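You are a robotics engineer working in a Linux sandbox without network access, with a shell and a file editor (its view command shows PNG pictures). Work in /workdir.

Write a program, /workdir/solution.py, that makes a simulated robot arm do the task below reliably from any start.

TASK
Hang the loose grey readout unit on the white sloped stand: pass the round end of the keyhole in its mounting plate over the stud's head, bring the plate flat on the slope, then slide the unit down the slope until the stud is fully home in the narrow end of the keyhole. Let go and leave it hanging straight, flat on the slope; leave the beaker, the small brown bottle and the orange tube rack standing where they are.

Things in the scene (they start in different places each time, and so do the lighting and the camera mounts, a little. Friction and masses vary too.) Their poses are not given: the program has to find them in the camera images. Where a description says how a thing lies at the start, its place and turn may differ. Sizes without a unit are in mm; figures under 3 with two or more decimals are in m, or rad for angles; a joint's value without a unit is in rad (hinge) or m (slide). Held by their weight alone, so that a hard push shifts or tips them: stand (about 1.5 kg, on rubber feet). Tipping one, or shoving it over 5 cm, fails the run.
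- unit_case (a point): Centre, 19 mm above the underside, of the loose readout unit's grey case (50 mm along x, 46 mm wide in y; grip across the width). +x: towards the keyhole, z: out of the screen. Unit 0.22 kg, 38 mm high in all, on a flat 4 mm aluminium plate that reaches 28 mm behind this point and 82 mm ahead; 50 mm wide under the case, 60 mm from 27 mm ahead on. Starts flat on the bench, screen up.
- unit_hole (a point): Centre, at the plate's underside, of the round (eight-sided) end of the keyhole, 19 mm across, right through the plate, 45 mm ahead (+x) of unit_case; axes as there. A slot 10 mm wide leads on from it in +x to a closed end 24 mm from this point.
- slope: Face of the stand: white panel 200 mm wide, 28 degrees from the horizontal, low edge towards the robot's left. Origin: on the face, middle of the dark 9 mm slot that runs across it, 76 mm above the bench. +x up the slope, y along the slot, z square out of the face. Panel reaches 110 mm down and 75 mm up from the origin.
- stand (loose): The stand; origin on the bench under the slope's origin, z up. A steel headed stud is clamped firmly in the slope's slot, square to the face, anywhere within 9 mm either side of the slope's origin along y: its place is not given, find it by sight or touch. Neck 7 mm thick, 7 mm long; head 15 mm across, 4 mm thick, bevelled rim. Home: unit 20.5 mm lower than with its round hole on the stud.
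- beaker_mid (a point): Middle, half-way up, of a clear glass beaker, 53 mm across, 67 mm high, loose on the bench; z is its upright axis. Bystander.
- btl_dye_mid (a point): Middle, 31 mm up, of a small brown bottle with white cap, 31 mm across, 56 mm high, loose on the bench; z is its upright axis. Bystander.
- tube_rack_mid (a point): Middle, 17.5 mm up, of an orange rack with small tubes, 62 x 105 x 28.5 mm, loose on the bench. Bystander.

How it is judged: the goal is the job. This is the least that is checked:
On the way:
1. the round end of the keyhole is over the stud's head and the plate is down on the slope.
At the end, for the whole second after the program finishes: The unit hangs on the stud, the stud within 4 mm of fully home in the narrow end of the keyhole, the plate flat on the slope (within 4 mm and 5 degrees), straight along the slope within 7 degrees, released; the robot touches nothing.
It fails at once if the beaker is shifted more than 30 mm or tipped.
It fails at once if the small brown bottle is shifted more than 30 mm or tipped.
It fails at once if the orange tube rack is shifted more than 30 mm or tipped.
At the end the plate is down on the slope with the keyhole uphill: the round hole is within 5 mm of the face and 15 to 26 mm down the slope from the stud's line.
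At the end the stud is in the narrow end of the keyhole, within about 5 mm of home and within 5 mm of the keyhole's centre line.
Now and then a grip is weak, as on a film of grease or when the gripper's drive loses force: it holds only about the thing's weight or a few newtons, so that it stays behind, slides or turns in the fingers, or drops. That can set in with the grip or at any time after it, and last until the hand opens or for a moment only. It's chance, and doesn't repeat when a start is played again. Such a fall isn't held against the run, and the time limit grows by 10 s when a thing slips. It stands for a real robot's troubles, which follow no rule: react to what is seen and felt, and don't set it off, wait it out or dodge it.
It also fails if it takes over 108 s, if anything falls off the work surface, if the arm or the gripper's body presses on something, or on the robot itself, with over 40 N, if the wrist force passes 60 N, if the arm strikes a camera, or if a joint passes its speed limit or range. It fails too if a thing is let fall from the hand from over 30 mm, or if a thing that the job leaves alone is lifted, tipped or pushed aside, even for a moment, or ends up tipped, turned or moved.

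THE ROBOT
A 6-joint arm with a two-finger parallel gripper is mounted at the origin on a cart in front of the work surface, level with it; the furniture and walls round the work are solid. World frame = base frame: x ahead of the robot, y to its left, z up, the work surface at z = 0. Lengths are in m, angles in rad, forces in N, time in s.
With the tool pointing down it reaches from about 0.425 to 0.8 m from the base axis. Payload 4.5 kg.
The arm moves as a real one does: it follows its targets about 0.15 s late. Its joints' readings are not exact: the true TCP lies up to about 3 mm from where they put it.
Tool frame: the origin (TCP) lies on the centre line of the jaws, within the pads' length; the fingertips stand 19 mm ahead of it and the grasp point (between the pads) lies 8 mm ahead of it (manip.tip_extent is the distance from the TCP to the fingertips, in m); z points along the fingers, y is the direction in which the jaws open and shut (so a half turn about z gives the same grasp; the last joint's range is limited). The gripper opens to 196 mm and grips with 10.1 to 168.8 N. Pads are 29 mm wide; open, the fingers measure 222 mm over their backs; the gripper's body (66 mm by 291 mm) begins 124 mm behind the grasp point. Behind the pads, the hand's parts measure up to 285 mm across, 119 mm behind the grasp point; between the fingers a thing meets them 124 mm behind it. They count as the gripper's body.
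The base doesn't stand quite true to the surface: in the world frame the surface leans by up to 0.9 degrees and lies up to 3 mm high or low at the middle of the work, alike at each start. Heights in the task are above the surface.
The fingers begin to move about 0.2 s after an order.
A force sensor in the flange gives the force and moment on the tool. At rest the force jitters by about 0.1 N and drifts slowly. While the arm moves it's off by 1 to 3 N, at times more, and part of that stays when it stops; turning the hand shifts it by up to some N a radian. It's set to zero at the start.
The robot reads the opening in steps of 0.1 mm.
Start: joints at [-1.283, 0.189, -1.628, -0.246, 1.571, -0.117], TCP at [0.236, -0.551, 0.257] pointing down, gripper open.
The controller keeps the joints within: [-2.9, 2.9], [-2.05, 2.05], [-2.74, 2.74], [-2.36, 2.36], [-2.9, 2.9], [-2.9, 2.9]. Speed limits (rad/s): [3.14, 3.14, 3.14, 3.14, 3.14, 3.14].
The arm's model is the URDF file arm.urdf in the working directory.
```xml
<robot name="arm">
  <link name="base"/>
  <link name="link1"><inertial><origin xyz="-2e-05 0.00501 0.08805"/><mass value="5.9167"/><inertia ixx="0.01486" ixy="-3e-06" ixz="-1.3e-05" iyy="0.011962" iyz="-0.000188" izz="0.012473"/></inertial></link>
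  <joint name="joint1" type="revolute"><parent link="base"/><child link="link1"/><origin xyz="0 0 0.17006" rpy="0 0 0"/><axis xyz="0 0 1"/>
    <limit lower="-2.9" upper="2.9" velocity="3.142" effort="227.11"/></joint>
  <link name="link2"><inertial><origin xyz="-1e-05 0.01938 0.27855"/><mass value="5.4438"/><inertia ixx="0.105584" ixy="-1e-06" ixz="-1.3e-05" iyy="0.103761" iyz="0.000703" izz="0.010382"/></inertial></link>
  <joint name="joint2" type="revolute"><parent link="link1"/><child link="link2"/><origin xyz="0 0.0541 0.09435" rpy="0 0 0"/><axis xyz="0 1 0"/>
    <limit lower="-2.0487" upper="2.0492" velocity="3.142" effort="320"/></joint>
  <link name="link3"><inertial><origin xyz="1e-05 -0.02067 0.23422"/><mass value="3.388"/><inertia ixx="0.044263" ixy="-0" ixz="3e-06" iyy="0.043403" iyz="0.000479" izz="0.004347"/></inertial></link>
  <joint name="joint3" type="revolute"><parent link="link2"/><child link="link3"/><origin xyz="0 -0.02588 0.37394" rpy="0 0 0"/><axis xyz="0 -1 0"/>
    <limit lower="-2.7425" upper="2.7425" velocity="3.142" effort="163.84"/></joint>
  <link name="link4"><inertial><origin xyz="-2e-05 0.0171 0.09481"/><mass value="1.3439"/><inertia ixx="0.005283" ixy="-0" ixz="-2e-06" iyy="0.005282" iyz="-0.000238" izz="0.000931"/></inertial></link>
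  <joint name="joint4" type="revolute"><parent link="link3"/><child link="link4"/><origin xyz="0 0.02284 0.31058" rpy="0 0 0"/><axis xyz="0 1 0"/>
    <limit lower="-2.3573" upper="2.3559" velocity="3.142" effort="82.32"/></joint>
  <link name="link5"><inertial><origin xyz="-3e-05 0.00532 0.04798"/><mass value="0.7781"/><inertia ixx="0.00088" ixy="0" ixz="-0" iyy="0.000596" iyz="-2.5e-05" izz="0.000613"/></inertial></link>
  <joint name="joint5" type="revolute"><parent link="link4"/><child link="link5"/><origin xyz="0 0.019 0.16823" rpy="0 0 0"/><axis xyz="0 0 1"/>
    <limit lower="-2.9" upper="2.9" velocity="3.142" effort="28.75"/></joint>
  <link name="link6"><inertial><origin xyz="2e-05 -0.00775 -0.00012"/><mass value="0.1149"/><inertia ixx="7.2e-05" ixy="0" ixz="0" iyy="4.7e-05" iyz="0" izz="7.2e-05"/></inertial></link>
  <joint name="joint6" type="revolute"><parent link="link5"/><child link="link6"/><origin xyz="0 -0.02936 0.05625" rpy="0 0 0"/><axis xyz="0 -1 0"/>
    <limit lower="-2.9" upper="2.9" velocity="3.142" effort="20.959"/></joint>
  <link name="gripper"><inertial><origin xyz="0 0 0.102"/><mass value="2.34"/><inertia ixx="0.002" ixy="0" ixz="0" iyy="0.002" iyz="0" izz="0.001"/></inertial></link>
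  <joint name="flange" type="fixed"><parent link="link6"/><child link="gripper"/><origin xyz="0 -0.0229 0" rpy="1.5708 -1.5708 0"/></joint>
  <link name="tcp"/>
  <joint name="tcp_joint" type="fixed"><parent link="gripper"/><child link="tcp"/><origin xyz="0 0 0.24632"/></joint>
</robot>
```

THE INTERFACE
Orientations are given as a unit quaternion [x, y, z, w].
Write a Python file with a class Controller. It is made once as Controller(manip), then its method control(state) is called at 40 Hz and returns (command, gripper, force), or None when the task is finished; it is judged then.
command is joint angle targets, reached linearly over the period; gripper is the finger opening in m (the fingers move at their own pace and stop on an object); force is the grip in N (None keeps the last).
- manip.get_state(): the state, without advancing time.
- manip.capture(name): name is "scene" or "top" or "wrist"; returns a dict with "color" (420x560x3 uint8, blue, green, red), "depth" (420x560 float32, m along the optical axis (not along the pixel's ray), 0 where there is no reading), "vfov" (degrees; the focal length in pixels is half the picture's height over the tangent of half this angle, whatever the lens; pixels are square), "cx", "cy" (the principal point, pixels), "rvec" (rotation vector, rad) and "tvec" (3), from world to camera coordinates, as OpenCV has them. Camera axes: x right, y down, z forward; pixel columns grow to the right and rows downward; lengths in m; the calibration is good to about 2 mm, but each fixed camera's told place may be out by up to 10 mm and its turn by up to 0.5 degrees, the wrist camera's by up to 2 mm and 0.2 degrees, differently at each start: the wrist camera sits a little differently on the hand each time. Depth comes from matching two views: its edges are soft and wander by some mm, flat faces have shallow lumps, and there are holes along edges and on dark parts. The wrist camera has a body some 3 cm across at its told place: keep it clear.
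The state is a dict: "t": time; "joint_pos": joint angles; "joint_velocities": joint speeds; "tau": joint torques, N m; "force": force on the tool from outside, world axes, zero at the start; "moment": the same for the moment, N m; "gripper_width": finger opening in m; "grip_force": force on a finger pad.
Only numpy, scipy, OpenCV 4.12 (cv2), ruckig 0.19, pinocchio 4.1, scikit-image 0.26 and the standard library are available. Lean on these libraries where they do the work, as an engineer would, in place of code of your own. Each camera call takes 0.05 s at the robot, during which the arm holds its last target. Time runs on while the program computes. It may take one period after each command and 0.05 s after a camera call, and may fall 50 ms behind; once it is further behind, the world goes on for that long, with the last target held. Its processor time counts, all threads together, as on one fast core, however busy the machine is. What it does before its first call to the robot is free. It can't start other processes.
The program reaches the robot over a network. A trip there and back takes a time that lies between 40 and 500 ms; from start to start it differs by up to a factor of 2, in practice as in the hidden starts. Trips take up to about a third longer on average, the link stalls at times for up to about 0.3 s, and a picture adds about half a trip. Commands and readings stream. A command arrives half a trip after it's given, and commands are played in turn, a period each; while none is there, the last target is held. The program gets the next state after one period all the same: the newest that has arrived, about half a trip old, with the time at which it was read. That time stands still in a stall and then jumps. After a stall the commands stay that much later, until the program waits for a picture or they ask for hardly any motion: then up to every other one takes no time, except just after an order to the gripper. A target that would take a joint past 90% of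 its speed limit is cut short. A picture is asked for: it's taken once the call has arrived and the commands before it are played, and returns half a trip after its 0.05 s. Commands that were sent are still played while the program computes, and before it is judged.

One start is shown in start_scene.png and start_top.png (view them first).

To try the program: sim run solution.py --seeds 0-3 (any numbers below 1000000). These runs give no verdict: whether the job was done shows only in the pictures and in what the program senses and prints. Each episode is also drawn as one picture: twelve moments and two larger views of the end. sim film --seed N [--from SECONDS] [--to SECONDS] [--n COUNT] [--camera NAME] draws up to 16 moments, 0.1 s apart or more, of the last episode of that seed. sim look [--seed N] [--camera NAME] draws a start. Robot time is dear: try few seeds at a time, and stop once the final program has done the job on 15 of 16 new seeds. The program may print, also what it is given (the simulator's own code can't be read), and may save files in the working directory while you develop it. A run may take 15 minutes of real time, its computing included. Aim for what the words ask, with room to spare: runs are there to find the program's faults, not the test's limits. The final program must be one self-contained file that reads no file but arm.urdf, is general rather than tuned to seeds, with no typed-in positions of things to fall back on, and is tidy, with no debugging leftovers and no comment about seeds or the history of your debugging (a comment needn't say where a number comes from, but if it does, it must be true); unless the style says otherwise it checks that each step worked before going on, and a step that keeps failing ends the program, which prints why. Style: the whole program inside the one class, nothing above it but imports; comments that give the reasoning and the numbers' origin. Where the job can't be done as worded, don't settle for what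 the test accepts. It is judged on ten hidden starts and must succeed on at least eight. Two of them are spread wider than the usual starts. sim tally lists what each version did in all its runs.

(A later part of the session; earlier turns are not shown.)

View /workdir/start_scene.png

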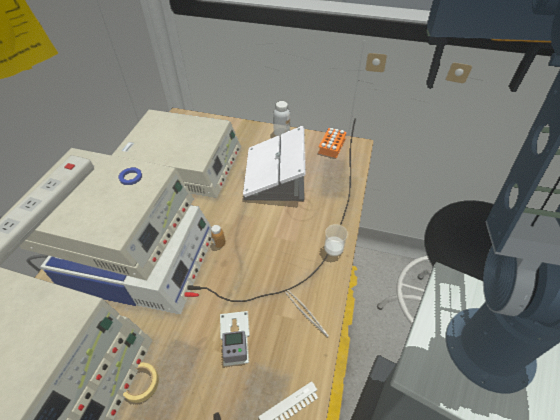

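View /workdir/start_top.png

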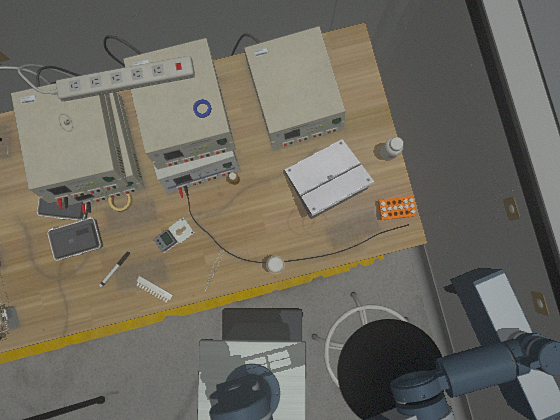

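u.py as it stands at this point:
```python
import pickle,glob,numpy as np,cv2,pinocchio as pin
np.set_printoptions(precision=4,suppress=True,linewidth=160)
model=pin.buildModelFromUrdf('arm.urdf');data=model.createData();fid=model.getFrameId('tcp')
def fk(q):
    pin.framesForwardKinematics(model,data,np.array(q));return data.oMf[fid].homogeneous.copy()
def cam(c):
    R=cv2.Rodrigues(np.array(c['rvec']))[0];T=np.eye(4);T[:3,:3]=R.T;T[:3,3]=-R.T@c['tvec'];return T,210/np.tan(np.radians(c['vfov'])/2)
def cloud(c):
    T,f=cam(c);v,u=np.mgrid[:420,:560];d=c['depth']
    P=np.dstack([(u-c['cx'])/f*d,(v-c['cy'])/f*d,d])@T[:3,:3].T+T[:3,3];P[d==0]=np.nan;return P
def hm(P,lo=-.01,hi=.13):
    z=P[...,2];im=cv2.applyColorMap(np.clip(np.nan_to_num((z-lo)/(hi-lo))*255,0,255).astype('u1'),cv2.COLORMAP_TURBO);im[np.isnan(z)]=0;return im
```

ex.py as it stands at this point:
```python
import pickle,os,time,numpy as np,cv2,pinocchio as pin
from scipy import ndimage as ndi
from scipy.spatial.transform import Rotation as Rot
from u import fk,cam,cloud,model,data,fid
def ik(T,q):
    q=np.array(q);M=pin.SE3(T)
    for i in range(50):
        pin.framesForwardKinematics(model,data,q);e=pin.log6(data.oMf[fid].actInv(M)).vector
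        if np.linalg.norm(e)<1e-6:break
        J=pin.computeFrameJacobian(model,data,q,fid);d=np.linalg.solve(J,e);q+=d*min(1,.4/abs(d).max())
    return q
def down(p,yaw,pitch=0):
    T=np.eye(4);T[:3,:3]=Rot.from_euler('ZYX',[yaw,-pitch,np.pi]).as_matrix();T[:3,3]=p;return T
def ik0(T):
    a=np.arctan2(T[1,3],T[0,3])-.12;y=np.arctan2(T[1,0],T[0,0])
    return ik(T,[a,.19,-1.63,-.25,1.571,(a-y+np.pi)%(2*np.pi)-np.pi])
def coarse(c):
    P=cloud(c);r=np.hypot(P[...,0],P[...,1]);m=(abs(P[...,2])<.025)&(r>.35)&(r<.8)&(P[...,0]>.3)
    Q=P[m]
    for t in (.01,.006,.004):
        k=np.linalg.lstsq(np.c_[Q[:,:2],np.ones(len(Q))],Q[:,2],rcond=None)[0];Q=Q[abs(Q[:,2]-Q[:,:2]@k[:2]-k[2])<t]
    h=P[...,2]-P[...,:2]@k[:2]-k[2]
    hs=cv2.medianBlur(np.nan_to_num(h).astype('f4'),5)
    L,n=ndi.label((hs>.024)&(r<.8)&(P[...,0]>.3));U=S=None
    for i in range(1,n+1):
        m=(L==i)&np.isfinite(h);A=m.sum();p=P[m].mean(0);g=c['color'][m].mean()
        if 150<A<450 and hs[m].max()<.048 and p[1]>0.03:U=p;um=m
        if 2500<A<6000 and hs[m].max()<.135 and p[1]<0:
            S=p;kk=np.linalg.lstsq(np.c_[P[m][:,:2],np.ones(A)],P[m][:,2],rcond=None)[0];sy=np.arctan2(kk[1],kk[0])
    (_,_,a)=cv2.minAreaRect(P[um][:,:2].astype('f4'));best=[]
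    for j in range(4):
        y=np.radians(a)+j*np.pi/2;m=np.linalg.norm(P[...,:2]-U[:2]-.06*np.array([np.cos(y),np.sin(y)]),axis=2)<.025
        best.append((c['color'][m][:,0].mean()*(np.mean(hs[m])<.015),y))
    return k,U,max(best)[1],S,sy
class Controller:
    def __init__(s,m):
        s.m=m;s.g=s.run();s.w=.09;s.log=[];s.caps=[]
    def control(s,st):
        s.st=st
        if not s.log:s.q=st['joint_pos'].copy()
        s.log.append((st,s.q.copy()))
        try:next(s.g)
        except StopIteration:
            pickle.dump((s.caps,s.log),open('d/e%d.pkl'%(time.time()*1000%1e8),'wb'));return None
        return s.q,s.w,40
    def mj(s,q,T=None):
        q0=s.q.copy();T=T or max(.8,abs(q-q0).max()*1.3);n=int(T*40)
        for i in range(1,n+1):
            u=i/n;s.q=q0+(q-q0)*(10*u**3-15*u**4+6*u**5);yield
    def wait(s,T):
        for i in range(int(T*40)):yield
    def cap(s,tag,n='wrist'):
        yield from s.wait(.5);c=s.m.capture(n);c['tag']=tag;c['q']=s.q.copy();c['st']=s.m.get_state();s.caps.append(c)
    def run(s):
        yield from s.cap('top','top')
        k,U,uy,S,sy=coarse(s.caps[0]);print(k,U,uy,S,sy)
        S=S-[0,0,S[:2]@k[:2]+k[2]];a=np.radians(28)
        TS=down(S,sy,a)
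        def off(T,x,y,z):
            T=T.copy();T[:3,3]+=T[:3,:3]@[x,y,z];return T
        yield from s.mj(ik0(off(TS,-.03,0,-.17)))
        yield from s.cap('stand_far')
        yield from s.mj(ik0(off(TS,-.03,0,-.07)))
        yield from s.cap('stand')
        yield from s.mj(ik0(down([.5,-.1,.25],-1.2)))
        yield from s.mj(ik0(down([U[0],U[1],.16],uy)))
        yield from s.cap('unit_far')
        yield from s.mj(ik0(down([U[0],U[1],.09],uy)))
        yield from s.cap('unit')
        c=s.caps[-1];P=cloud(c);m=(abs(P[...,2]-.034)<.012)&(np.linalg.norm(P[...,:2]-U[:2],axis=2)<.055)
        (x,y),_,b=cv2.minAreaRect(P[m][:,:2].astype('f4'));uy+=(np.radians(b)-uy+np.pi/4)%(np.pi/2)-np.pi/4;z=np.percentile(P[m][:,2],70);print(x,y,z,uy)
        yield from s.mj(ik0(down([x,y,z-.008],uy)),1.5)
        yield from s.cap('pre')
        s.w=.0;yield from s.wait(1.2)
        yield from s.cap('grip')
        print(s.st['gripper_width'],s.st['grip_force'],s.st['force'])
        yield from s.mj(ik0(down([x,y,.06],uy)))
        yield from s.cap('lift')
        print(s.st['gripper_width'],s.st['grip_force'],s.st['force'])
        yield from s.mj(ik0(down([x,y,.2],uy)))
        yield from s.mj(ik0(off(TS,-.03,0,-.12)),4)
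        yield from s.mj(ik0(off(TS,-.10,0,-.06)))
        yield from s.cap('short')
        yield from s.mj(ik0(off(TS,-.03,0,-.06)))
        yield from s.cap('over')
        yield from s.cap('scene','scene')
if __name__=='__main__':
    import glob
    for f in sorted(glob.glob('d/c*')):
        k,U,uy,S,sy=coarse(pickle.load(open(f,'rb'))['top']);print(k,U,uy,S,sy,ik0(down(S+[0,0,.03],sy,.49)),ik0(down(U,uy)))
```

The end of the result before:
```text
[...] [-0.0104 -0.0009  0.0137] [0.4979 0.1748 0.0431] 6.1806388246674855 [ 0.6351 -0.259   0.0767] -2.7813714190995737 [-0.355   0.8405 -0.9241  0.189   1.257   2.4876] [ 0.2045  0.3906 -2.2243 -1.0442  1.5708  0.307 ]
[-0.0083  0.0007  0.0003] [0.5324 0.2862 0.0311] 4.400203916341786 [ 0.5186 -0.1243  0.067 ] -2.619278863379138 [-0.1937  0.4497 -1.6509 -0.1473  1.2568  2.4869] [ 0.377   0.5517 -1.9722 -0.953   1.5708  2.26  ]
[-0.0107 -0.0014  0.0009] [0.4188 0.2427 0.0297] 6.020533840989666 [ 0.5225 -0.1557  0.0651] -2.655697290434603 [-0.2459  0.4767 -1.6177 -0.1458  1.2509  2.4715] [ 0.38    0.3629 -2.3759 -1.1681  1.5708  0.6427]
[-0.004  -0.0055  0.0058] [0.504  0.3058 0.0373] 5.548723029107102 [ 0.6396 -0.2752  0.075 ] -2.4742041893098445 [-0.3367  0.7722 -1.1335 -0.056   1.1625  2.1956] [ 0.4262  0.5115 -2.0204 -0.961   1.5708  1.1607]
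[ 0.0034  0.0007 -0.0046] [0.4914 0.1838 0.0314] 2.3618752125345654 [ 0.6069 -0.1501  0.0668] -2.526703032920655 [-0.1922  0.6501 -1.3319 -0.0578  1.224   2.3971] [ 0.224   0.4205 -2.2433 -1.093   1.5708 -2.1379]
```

```bash
cd /workdir; sed -i 's/^from u import/import sys;sys.path.insert(0,"\/workdir")\nfrom u import/' ex.py; sim run ex.py --seeds 0-1; ls d pics | tail -60 | grep -v look
```

```text
seed 0: ran (32.77 s, 0.19 s of it while the program computed)
  peaks (forces smoothed over 0.04 s; joint_speed as a share of its limit): {'wrist_N': 5.6, 'joint_speed': 0.46}
  printed:
    [-0.0113 -0.0009  0.0143] [0.4988 0.1741 0.044 ] 6.211040939039612 [ 0.6352 -0.2568  0.0765] -2.7438205205164268
    0.48653802275657654 0.17834621667861938 0.04149004036960116 5.6369542218117
    0.059636999999999996 34.967369690712076 [-3.9594 -0.1167 -0.1552]
    0.059636999999999996 35.04378019873002 [-4.5229 -0.6229 -2.2172]
seed 1: ran (32.73 s, 0.12 s of it while the program computed)
  peaks (forces smoothed over 0.04 s; joint_speed as a share of its limit): {'wrist_N': 5.6, 'joint_speed': 0.46}
  printed:
    [-0.0088  0.0037  0.0078] [0.4609 0.1743 0.0412] 5.794675210260708 [ 0.5808 -0.2717  0.0704] -2.4400152652737415
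    0.4541316032409668 0.17154943943023682 0.04051783178338642 6.543041918963523
    0.062006 34.23202501355263 [ 1.5051  7.0132 -0.2828]
    0.062006 34.411740746909345 [ 1.6067  7.2455 -2.2184]
seed 0 drawn, picture: /workdir/pics/film_10_0.png
seed 1 drawn, picture: /workdir/pics/film_10_1.png
2 run
d:
c16541364_1056.pkl
c16541583_1054.pkl
c16541765_1055.pkl
c16543324_1051.pkl
c16552735_1085.pkl
c16552978_1086.pkl
c16554348_1091.pkl
c16557831_1104.pkl
e16930720.pkl
e16933199.pkl

pics:
film_10_0.png
film_10_1.png
```

```bash
cd /workdir; python3 -c "
from u import *
for j,f in enumerate(sorted(glob.glob('d/e*'))):
  C,L=pickle.load(open(f,'rb'));C=C[1:]
  im=[c['color'] for c in C[:9]]
  cv2.imwrite('m%d.png'%j,np.vstack([np.hstack(im[i:i+3]) for i in (0,3,6)]))
"
```

View /workdir/m0.png

View /workdir/m1.png

View /workdir/pics/film_10_0.png

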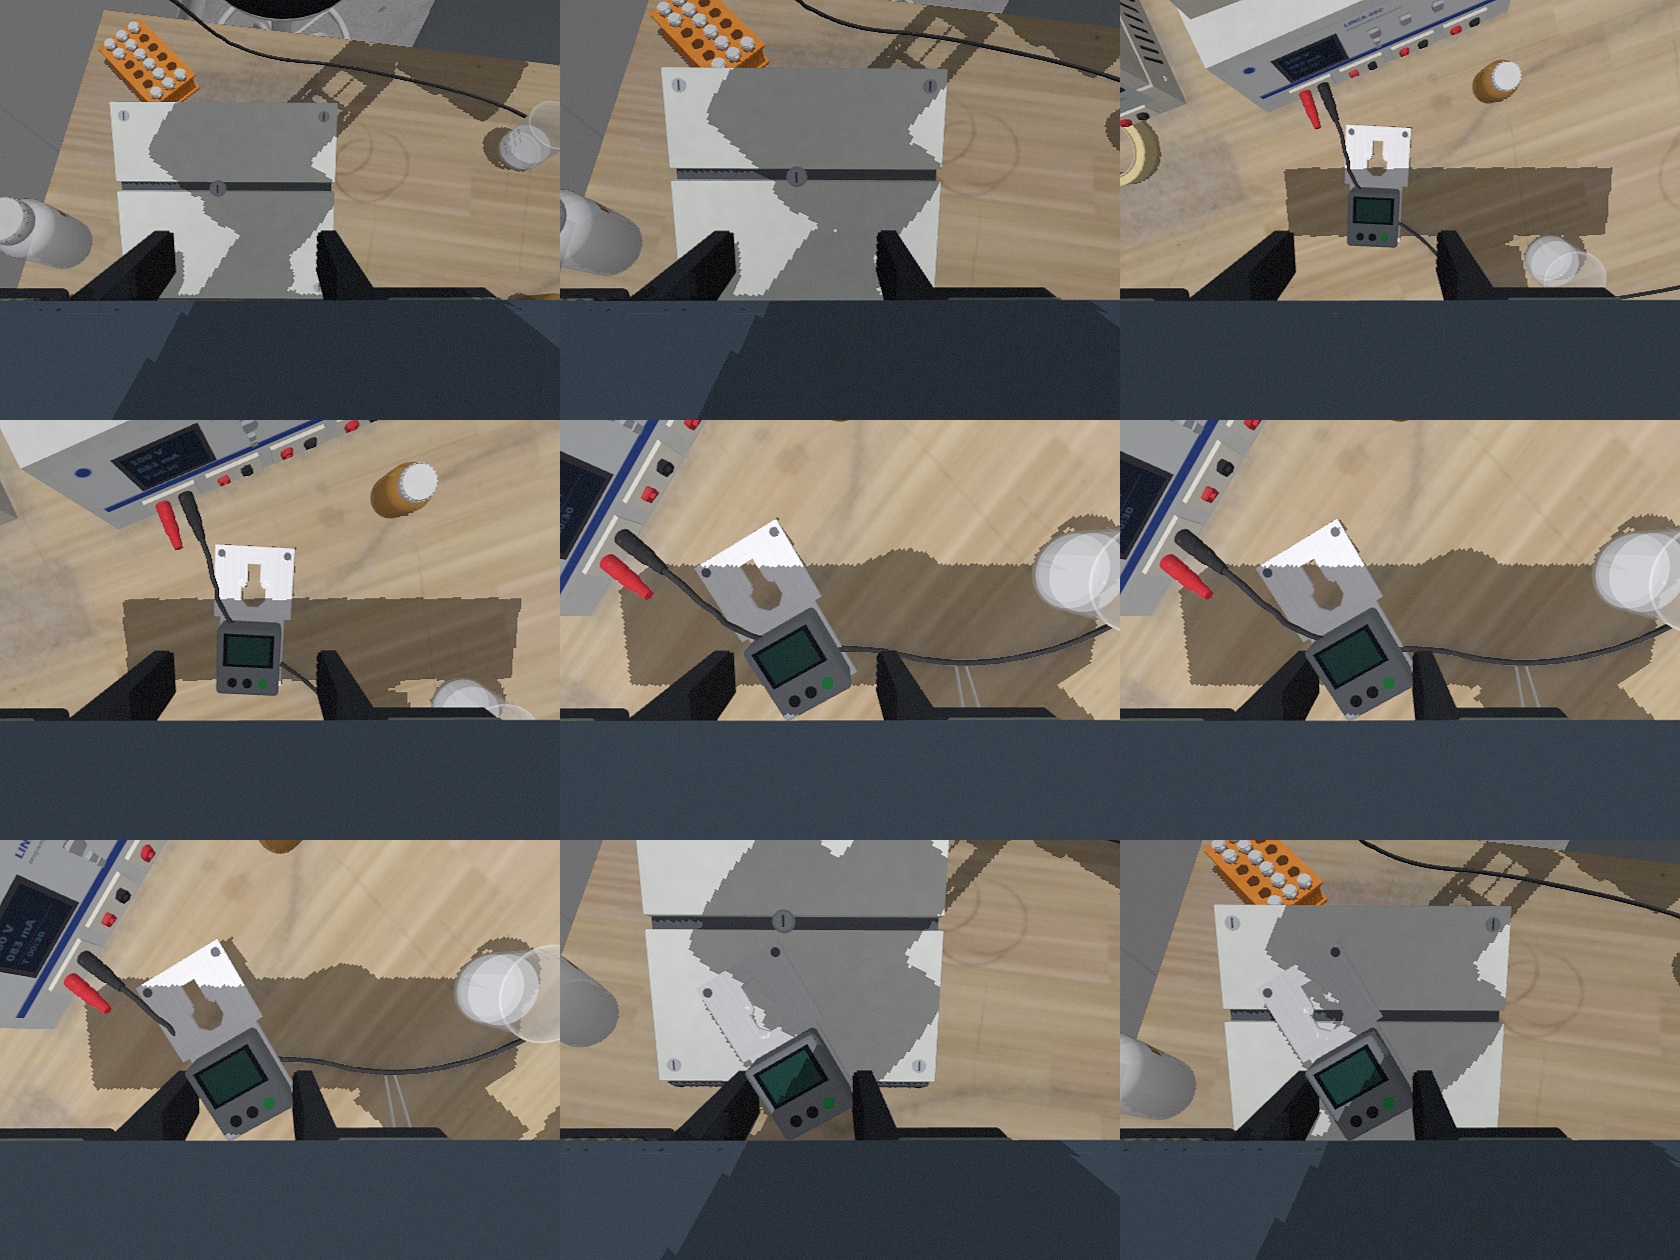

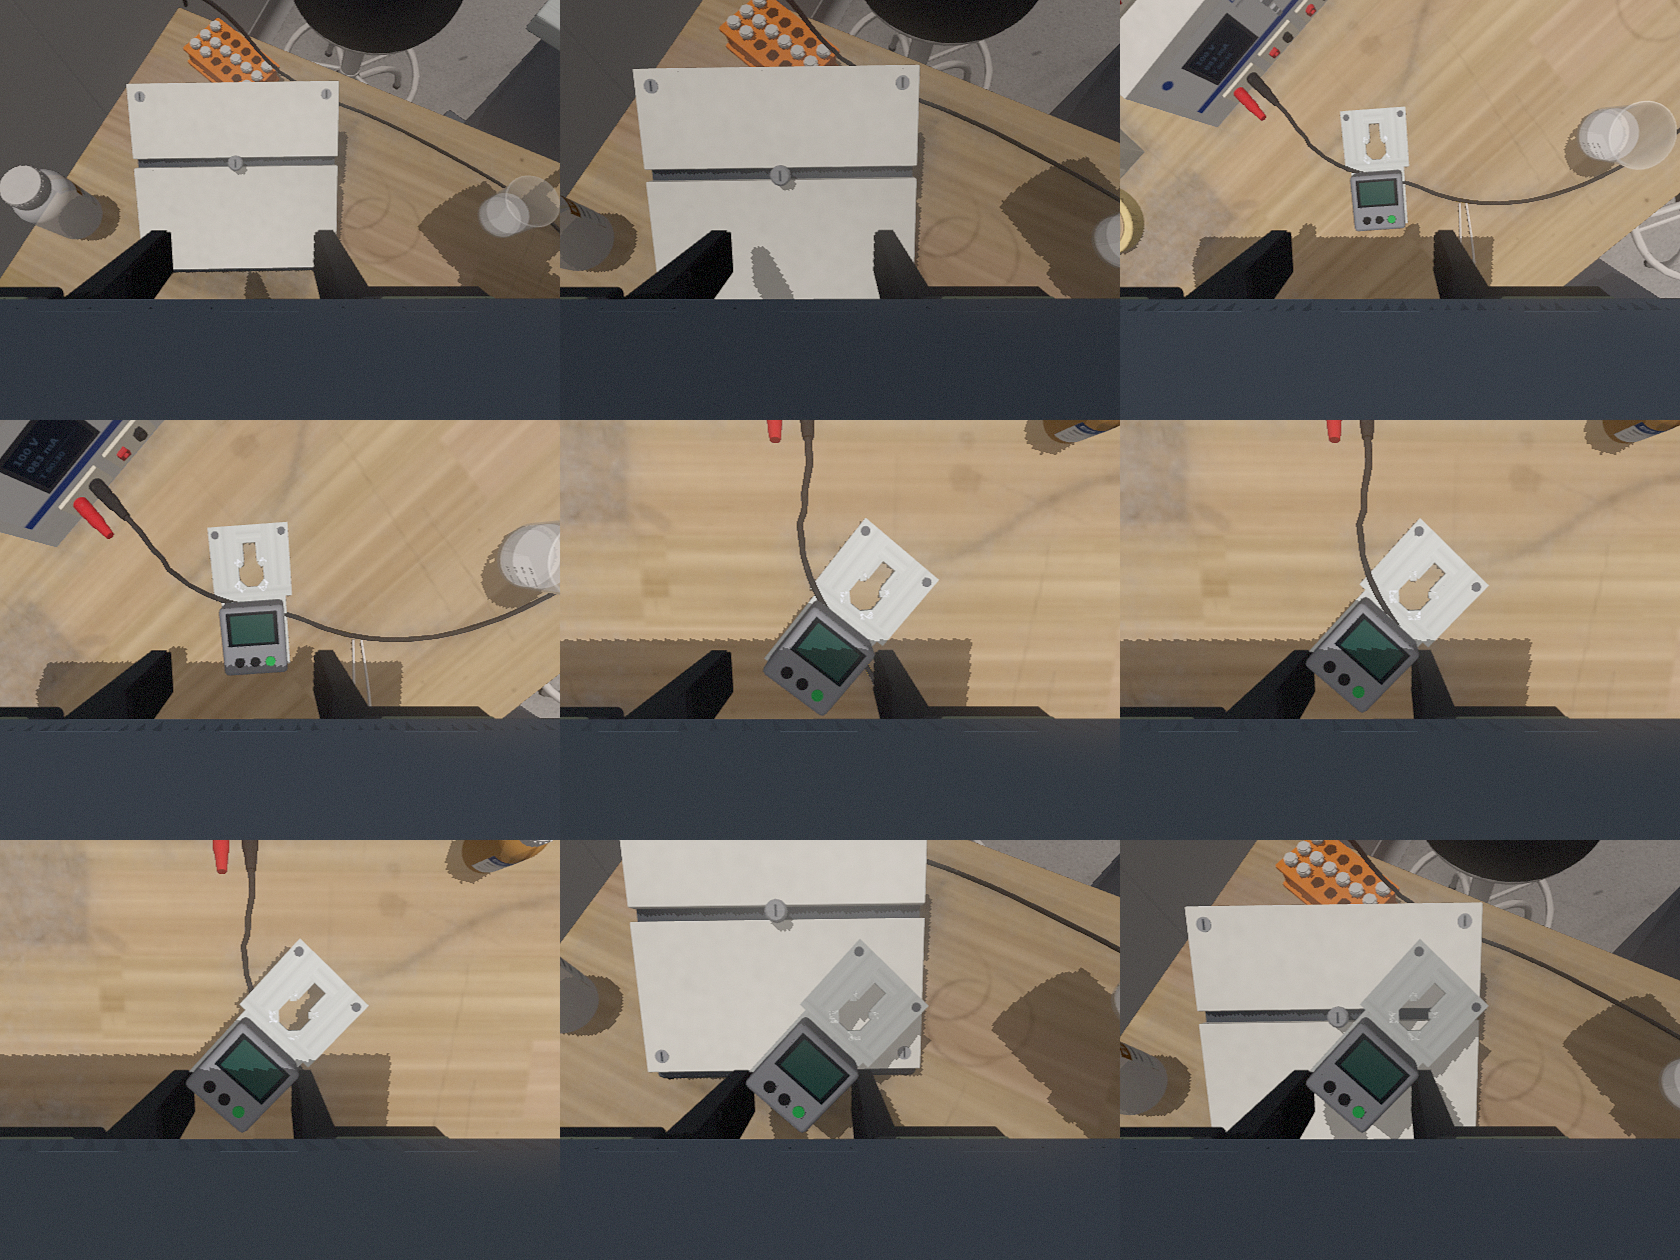

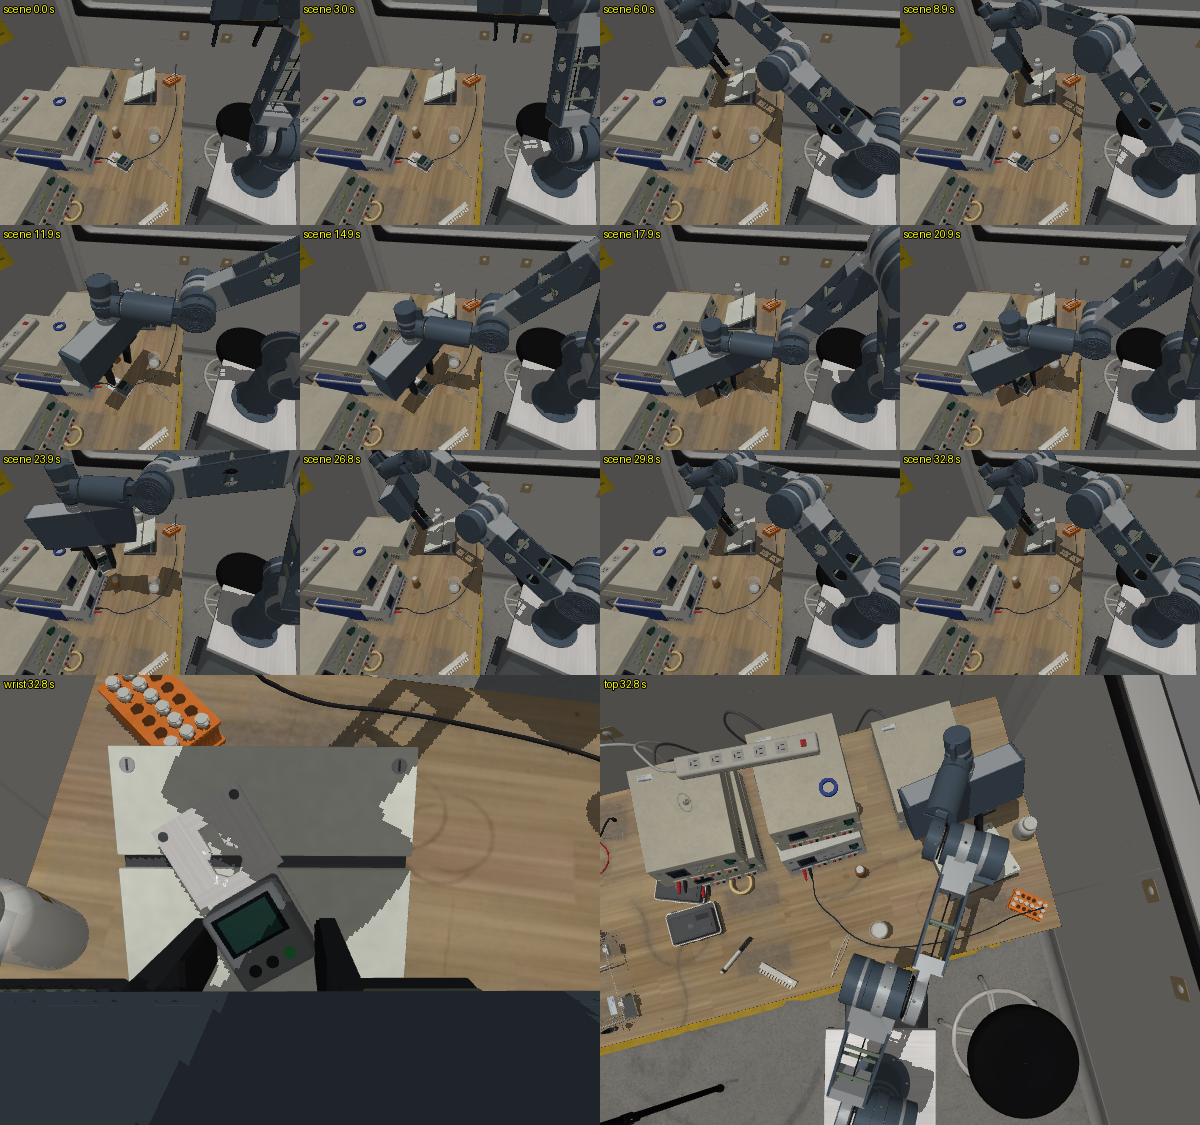

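```bash
cd /workdir; cat >> u.py <<'E'
def ortho(c,T,xs,ys,z=0,img=None):
    C,f=cam(c);X,Y=np.meshgrid(xs,ys,indexing='ij');M=np.linalg.inv(C)@T
    p=np.dstack([X,Y,np.full_like(X,z)])@M[:3,:3].T+M[:3,3]
    return cv2.remap(c['color'] if img is None else img,(p[...,0]/p[...,2]*f+c['cx']).astype('f4'),(p[...,1]/p[...,2]*f+c['cy']).astype('f4'),cv2.INTER_CUBIC)
E
python3 -c "
from u import *
R=[]
for j,f in enumerate(sorted(glob.glob('d/e*'))):
  C,L=pickle.load(open(f,'rb'));C={c['tag']:c for c in C}
  z=lambda a,r,c,n=200,k=3:cv2.resize(a[r:r+n,c:c+n],None,fx=k,fy=k,interpolation=cv2.INTER_CUBIC)
  R.append(np.hstack([z(C['lift']['color'],95,150 if j==0 else 175),z(hm(cloud(C['lift']),0.02,.09),95,150 if j==0 else 175),z(C['stand']['color'],140,190,75,8)]))
  c=C['stand'];P=cloud(c);Q=P[80:220,130:330].reshape(-1,3);Q=Q[np.isfinite(Q[:,0])]
  for t in (.004,.002,.002):
    m=Q.mean(0);n=np.linalg.svd(Q-m,full_matrices=False)[2][2];n*=np.sign(n[2]);Q=Q[abs((Q-m)@n)<t]
  print(np.degrees(np.arccos(n[2])),np.arctan2(-n[1],-n[0]),((Q-m)@n).std(),m@n)
  h=((P-m)@n)[...,None]*[1,1,1]
  R.append(np.hstack([z(hm(h,-.004,.012),20,80,300,2),z(C['unit']['color'],95,150),z(hm(cloud(C['unit']),-.005,.045),95,150)]))
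  for t in C: print(t,(C[t]['st']['joint_pos']-C[t]['q'])*1000, (np.linalg.inv(fk(C[t]['st']['joint_pos']))@cam(C[t])[0])[:3,3],C[t]['st']['force'],C[t]['st']['moment'])
cv2.imwrite('m0.png',np.vstack(R[:2]));cv2.imwrite('m1.png',np.vstack(R[2:]))
"
```

View /workdir/m0.png

View /workdir/m1.png

```text
28.182079769226117 -2.744294381489735 0.0007199744857691854 0.29369477059946125
top [ 0.0232 -0.0319 -0.0132  0.0137  0.0199  0.068 ] [-0.3822 -0.3857 -1.1315] [-0.0594 -0.2477  0.1083] [-0.0138 -0.0056 -0.0012]
stand_far [-0.0425 -0.0547  0.0404 -0.0226 -0.0534  0.0263] [ 0.0792  0.0214 -0.2264] [ 4.5698 -9.855  -3.0488] [ 0.2695 -1.3207  0.2127]
stand [ 0.0562 -0.0002  0.0953  0.0539  0.0239  0.069 ] [ 0.079   0.0216 -0.2264] [ 5.645  -8.8585 -3.3671] [ 0.3115 -1.3593  0.1979]
unit_far [-0.2158 -0.0955  0.0468  0.0385  0.0541 -0.0137] [ 0.0793  0.0218 -0.2267] [-7.2197 -2.5927 -0.1188] [-0.0786  0.2494  0.066 ]
unit [ 0.0304 -0.0242 -0.001   0.0191 -0.0066 -0.0394] [ 0.0792  0.0215 -0.2266] [-8.4954 -2.6982  0.3292] [-0.0751  0.2836  0.0675]
pre [-0.0126 -0.0111 -0.0052 -0.0138 -0.0263 -0.0144] [ 0.0792  0.0215 -0.2265] [-4.235   0.4234 -0.061 ] [0.0267 0.1393 0.0325]
grip [-0.0019 -0.032  -0.0303 -0.1288 -0.0956  0.0335] [ 0.0792  0.0215 -0.2264] [-4.1311 -0.2935 -0.2052] [-0.0215  0.1061  0.0138]
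lift [ 0.0138  0.028  -0.0744 -0.0001 -0.1035  0.0392] [ 0.0792  0.0215 -0.2264] [-3.6869 -0.2173 -2.6495] [0.0231 0.1694 0.0207]
short [-0.1452 -0.1377  0.408  -0.0417 -0.0288 -0.0015] [ 0.0793  0.0215 -0.2267] [ 4.1546 -9.1153 -4.5608] [ 0.4109 -1.5671  0.1788]
over [0.1703 0.3582 0.13   0.0572 0.1393 0.0615] [ 0.0788  0.0216 -0.2263] [ 5.0426 -8.4961 -5.2468] [ 0.4284 -1.5957  0.1784]
scene [-0.0124 -0.0324  0.0035 -0.0069 -0.0087 -0.0465] [ 0.4372  0.8254 -0.503 ] [ 5.2385 -8.8142 -4.8982] [ 0.4119 -1.6032  0.1944]
28.081148567175227 -2.4256530976299424 0.0007183172859228011 0.18525449356981435
top [-0.0323 -0.0435  0.0283  0.0328 -0.018   0.0177] [-0.3759 -0.3772 -1.124 ] [-0.0037  0.0921 -0.0814] [ 0.0043  0.0033 -0.0033]
stand_far [-0.0027 -0.0028  0.0285  0.0153  0.0014 -0.0042] [ 0.0793  0.0214 -0.2264] [-3.9032  1.378   2.5022] [ 0.8148 -0.9289 -0.0586]
stand [ 0.0437  0.0297  0.0062  0.0141 -0.0311  0.0226] [ 0.0791  0.0215 -0.2266] [-4.1278  1.6037  2.1357] [ 0.7919 -0.9341 -0.063 ]
unit_far [-0.187  -0.1104  0.0602  0.0325  0.0772  0.0453] [ 0.0794  0.0217 -0.2267] [2.3588 2.6889 0.0503] [ 0.0281 -0.0048  0.0596]
unit [ 0.0037 -0.0531 -0.0044 -0.0238 -0.0068 -0.0133] [ 0.0792  0.0215 -0.2266] [2.4375 3.1746 0.5903] [ 0.0283 -0.0109  0.0605]
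pre [ 0.0199 -0.0339 -0.008   0.0421 -0.0275 -0.0371] [ 0.0792  0.0215 -0.2265] [0.8651 7.0325 0.0971] [0.0575 0.0029 0.1076]
grip [-0.123  -0.0178 -0.0072  0.0101 -0.5578 -0.0902] [ 0.0792  0.0215 -0.2264] [ 1.5506  6.8359 -0.395 ] [-0.0117 -0.1484  0.1317]
lift [-0.189  -0.0519 -0.0073 -0.0356 -0.0445 -0.0183] [ 0.0791  0.0215 -0.2263] [ 1.4238  6.2464 -3.0577] [0.0675 0.0654 0.1168]
short [ 0.0239 -0.0795  0.094  -0.0747 -0.032   0.0147] [ 0.0793  0.0214 -0.2266] [-4.2078  1.7818 -0.3009] [ 1.0307 -1.2187 -0.0657]
over [ 0.063   0.0595  0.0352 -0.0514  0.0169 -0.0012] [ 0.079   0.0216 -0.2264] [-3.8195  1.8183 -0.5133] [ 1.0337 -1.2301 -0.0718]
scene [-0.009   0.059   0.0471 -0.0087  0.0267 -0.0254] [ 0.1466  0.7958 -0.6565] [-3.9287  1.8565 -0.7894] [ 1.0218 -1.224  -0.0633]
```

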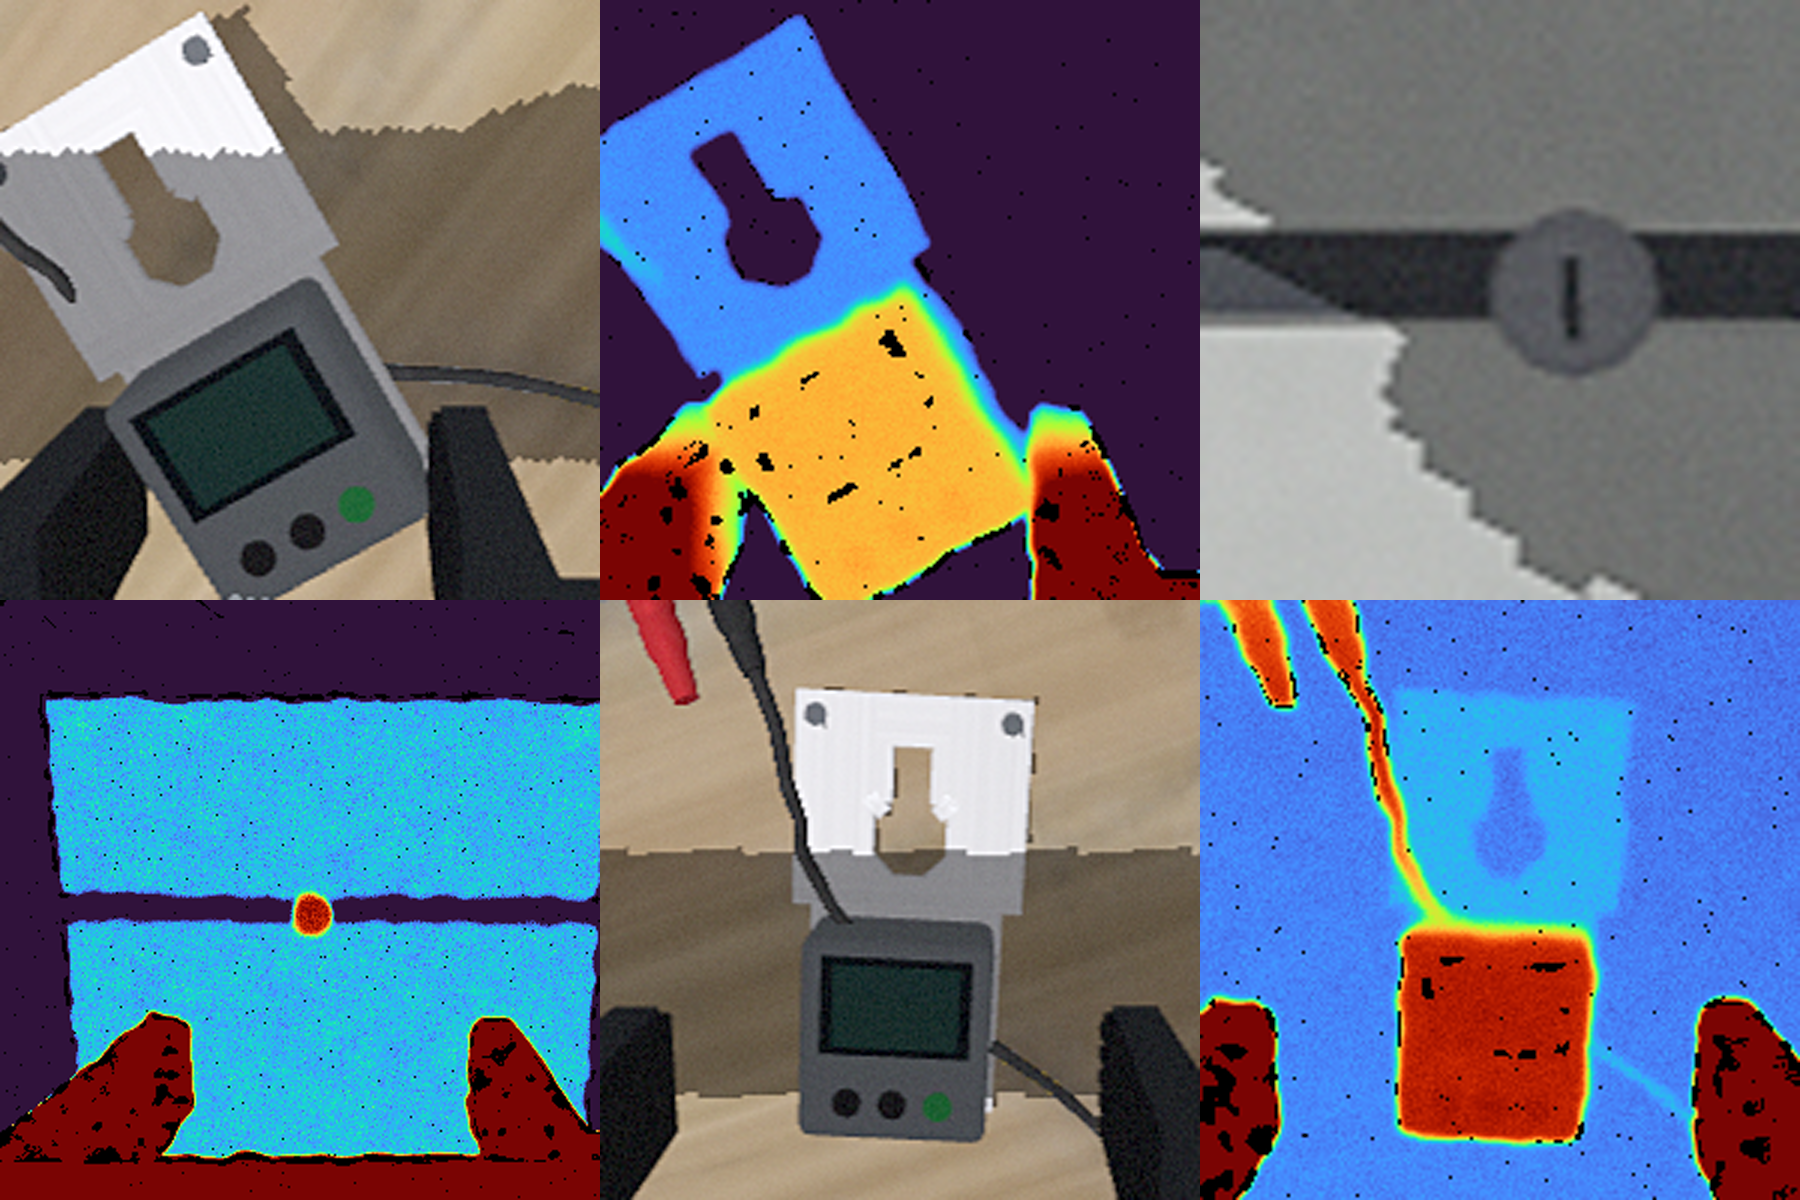

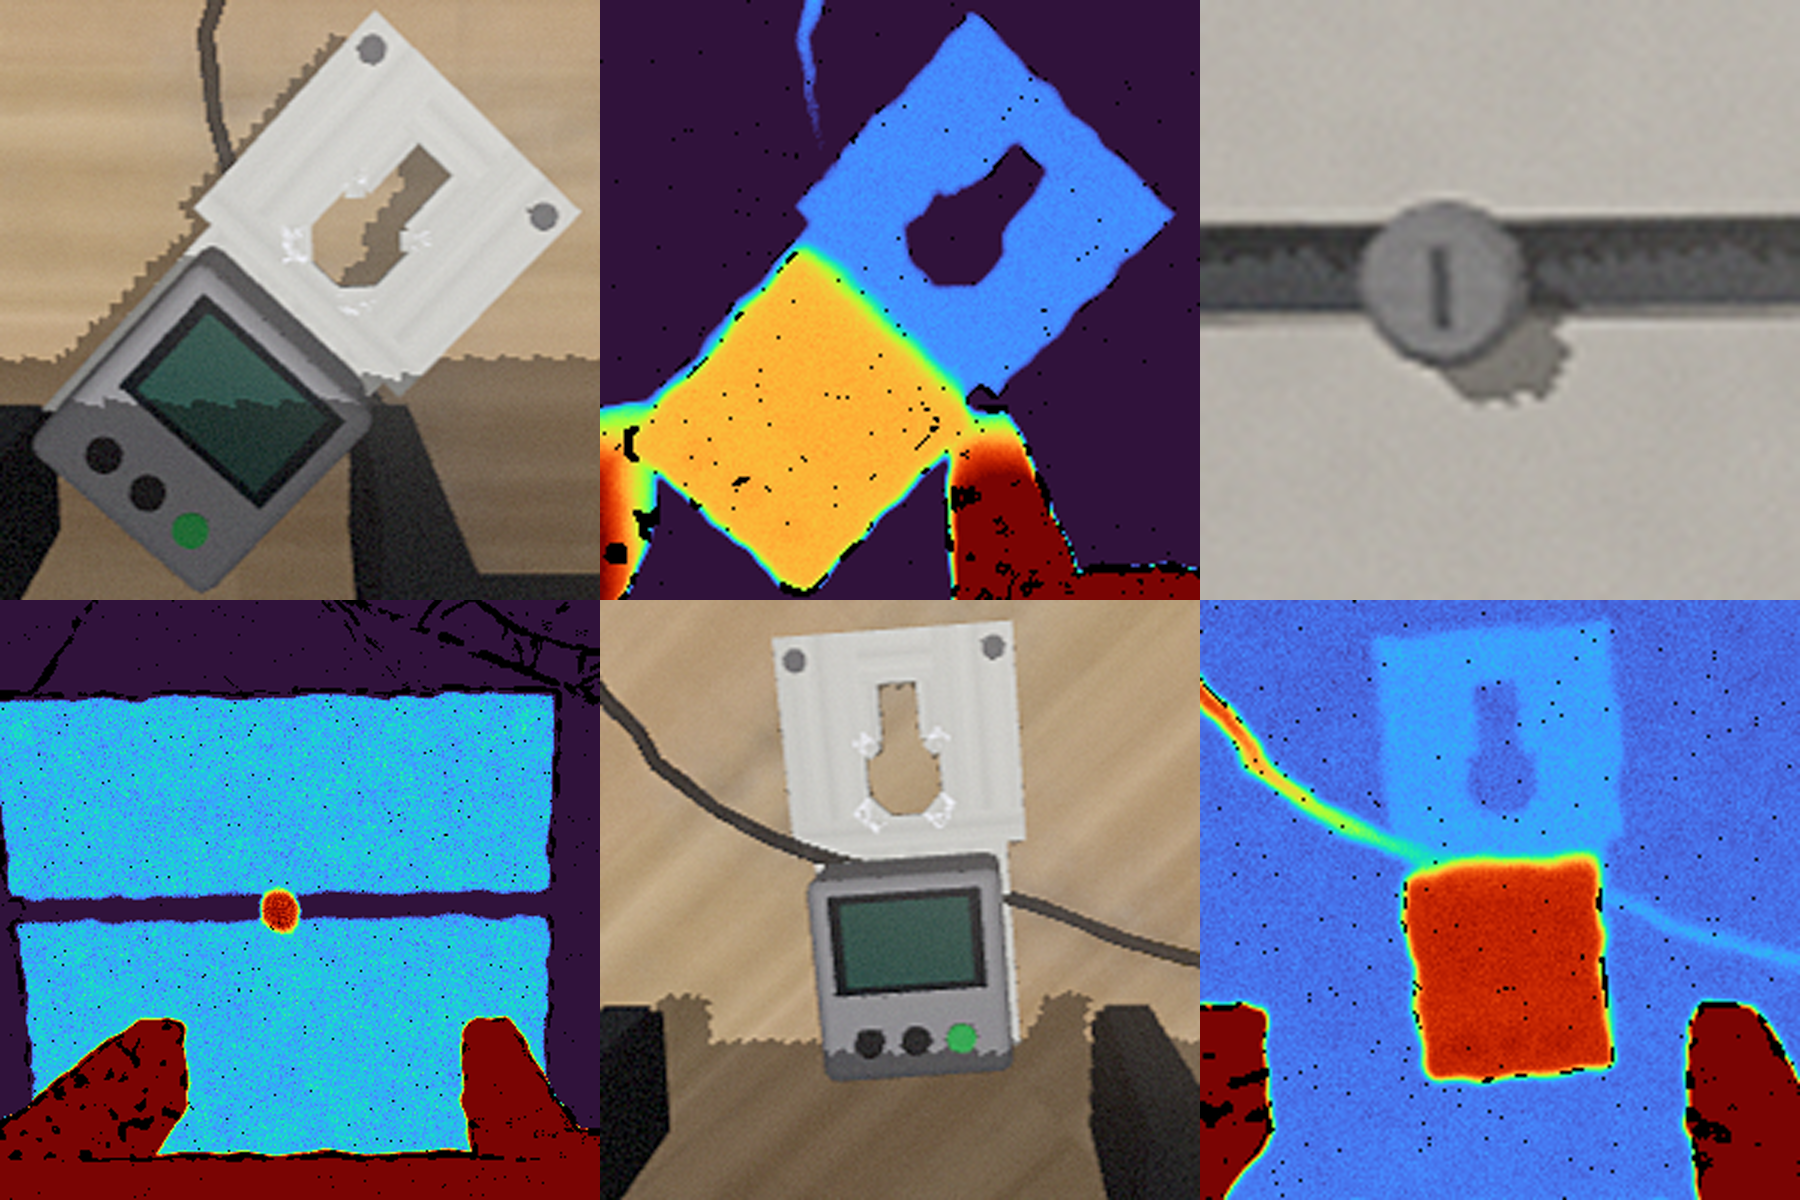

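```bash
cd /workdir; cat > cal0.py <<'E'
from u import *
from scipy import ndimage as ndi
out=[]
for j,f in enumerate(sorted(glob.glob('d/e*'))):
  C,L=pickle.load(open(f,'rb'));C={c['tag']:c for c in C}
  c=C['lift'];P=cloud(c);z=P[...,2]
  im=cv2.GaussianBlur(c['color'],(3,3),0).astype(float);teal=(im[...,1]-im[...,2])/(im[...,1]+10)>.2
  Lb,n=ndi.label(teal);big=np.argsort(-np.bincount(Lb.ravel())[1:])[:2]+1
  s=np.nanmean(P[Lb==big[0]],0);g=np.nanmean(P[Lb==big[1]],0)
  m=(np.linalg.norm(P-s,axis=2)<.09)&(abs(z-(s[2]-.033))<.004);Q=P[m]
  for t in (.002,.001,.001):
    o=Q.mean(0);n=np.linalg.svd(Q-o,full_matrices=False)[2][2];n*=np.sign(n[2]);Q=Q[abs((Q-o)@n)<t]
  print('screen above plate',(s-o)@n,(g-o)@n,n)
  (_,_,a)=cv2.minAreaRect(Q[:,:2].astype('f4'));y0=np.arctan2(*(o-s)[1::-1]);y=y0+(np.radians(a)-y0+np.pi/4)%(np.pi/2)-np.pi/4
  x=np.array([np.cos(y),np.sin(y),0]);x-=n*(x@n);T=np.eye(4);T[:3,:3]=np.c_[x,np.cross(n,x),n];T[:3,3]=s-n*((s-o)@n+.004)-x*.006
  xs=np.arange(.09,-.03,-.000125);ys=np.arange(.035,-.035,-.000125)
  o1=ortho(c,T,xs,ys,.004);o2=ortho(c,T,xs,ys,.004+(s-o)@n);o1[496:]=o2[496:]
  o1[::80,::4]=255;o1[::4,40::80]=255;out.append(o1)
  h=ortho(c,T,xs,ys,.004+(s-o)@n,((P-T[:3,3])@n).astype('f4'))
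  print(np.nanmedian(h[500:950,200:360].reshape(-1,16*160)if 0 else h[496:944,200:360].reshape(-1,16*160),axis=1)*1000)
cv2.imwrite('m.png',np.hstack(out))
E
python3 cal0.py
```

View /workdir/m.png

```text
screen above plate 0.034333687106061495 0.013706541784690612 [ 0.0114 -0.0089  0.9999]
[ 3.9972  8.0843 27.9828 36.6626 37.8362 38.1463 38.4502 38.4694 38.3439 38.3126 38.3629 38.4446 38.3615 38.3747 38.3234 38.1072 37.7352 37.6152 37.8455
 37.8609 37.7494 38.0097 38.3678 38.1834 37.6627 37.6757 36.9945 -9.2194]
screen above plate 0.034661710906835515 0.03465111474312412 [ 0.0141 -0.0039  0.9999]
[ 5.1021 23.2785 33.3534 37.1694 38.028  38.3268 38.6254 38.7449 38.7231 38.6558 38.7284 38.6427 38.7133 38.6005 38.6812 38.7279 38.4391 38.0969 37.971
 37.9373 38.0592 38.1828 38.4813 38.4843 38.1591 37.8785 37.223  10.0508]
```

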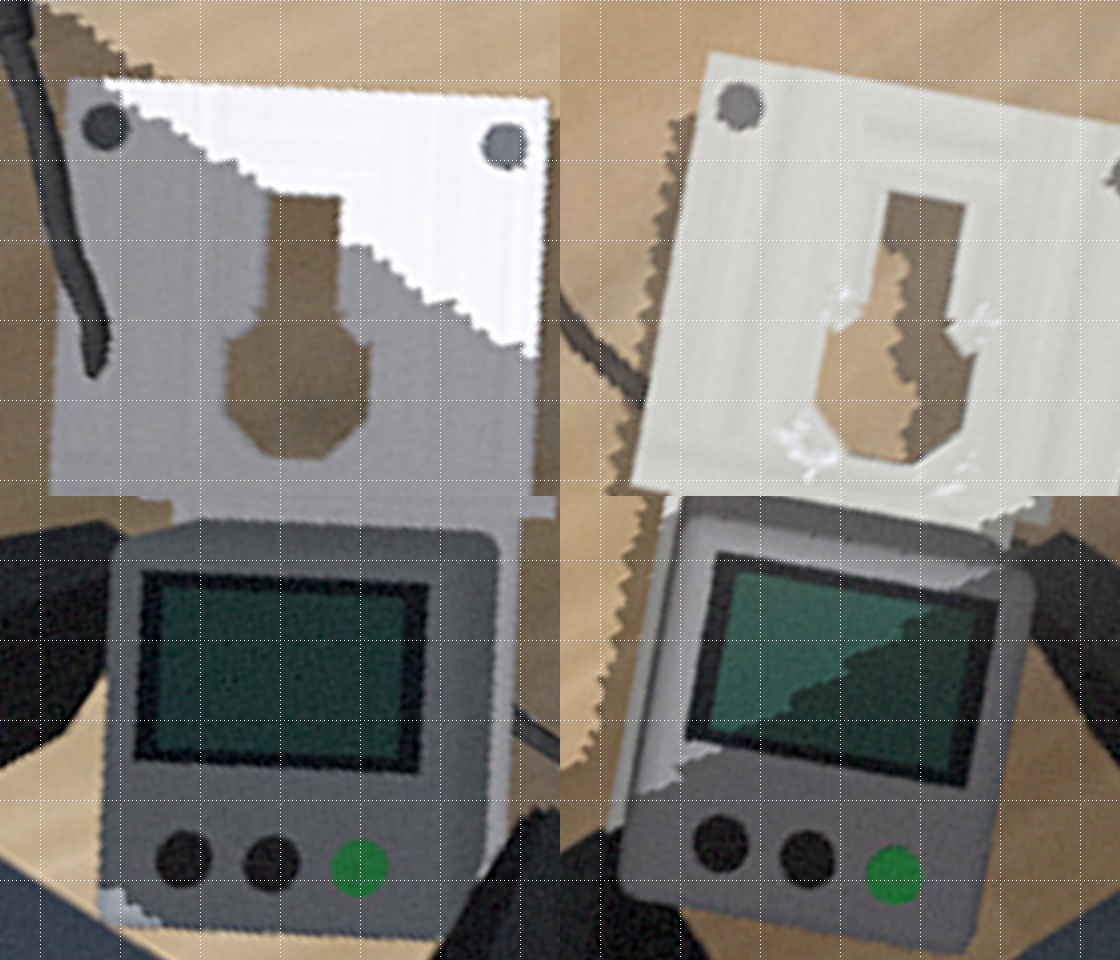

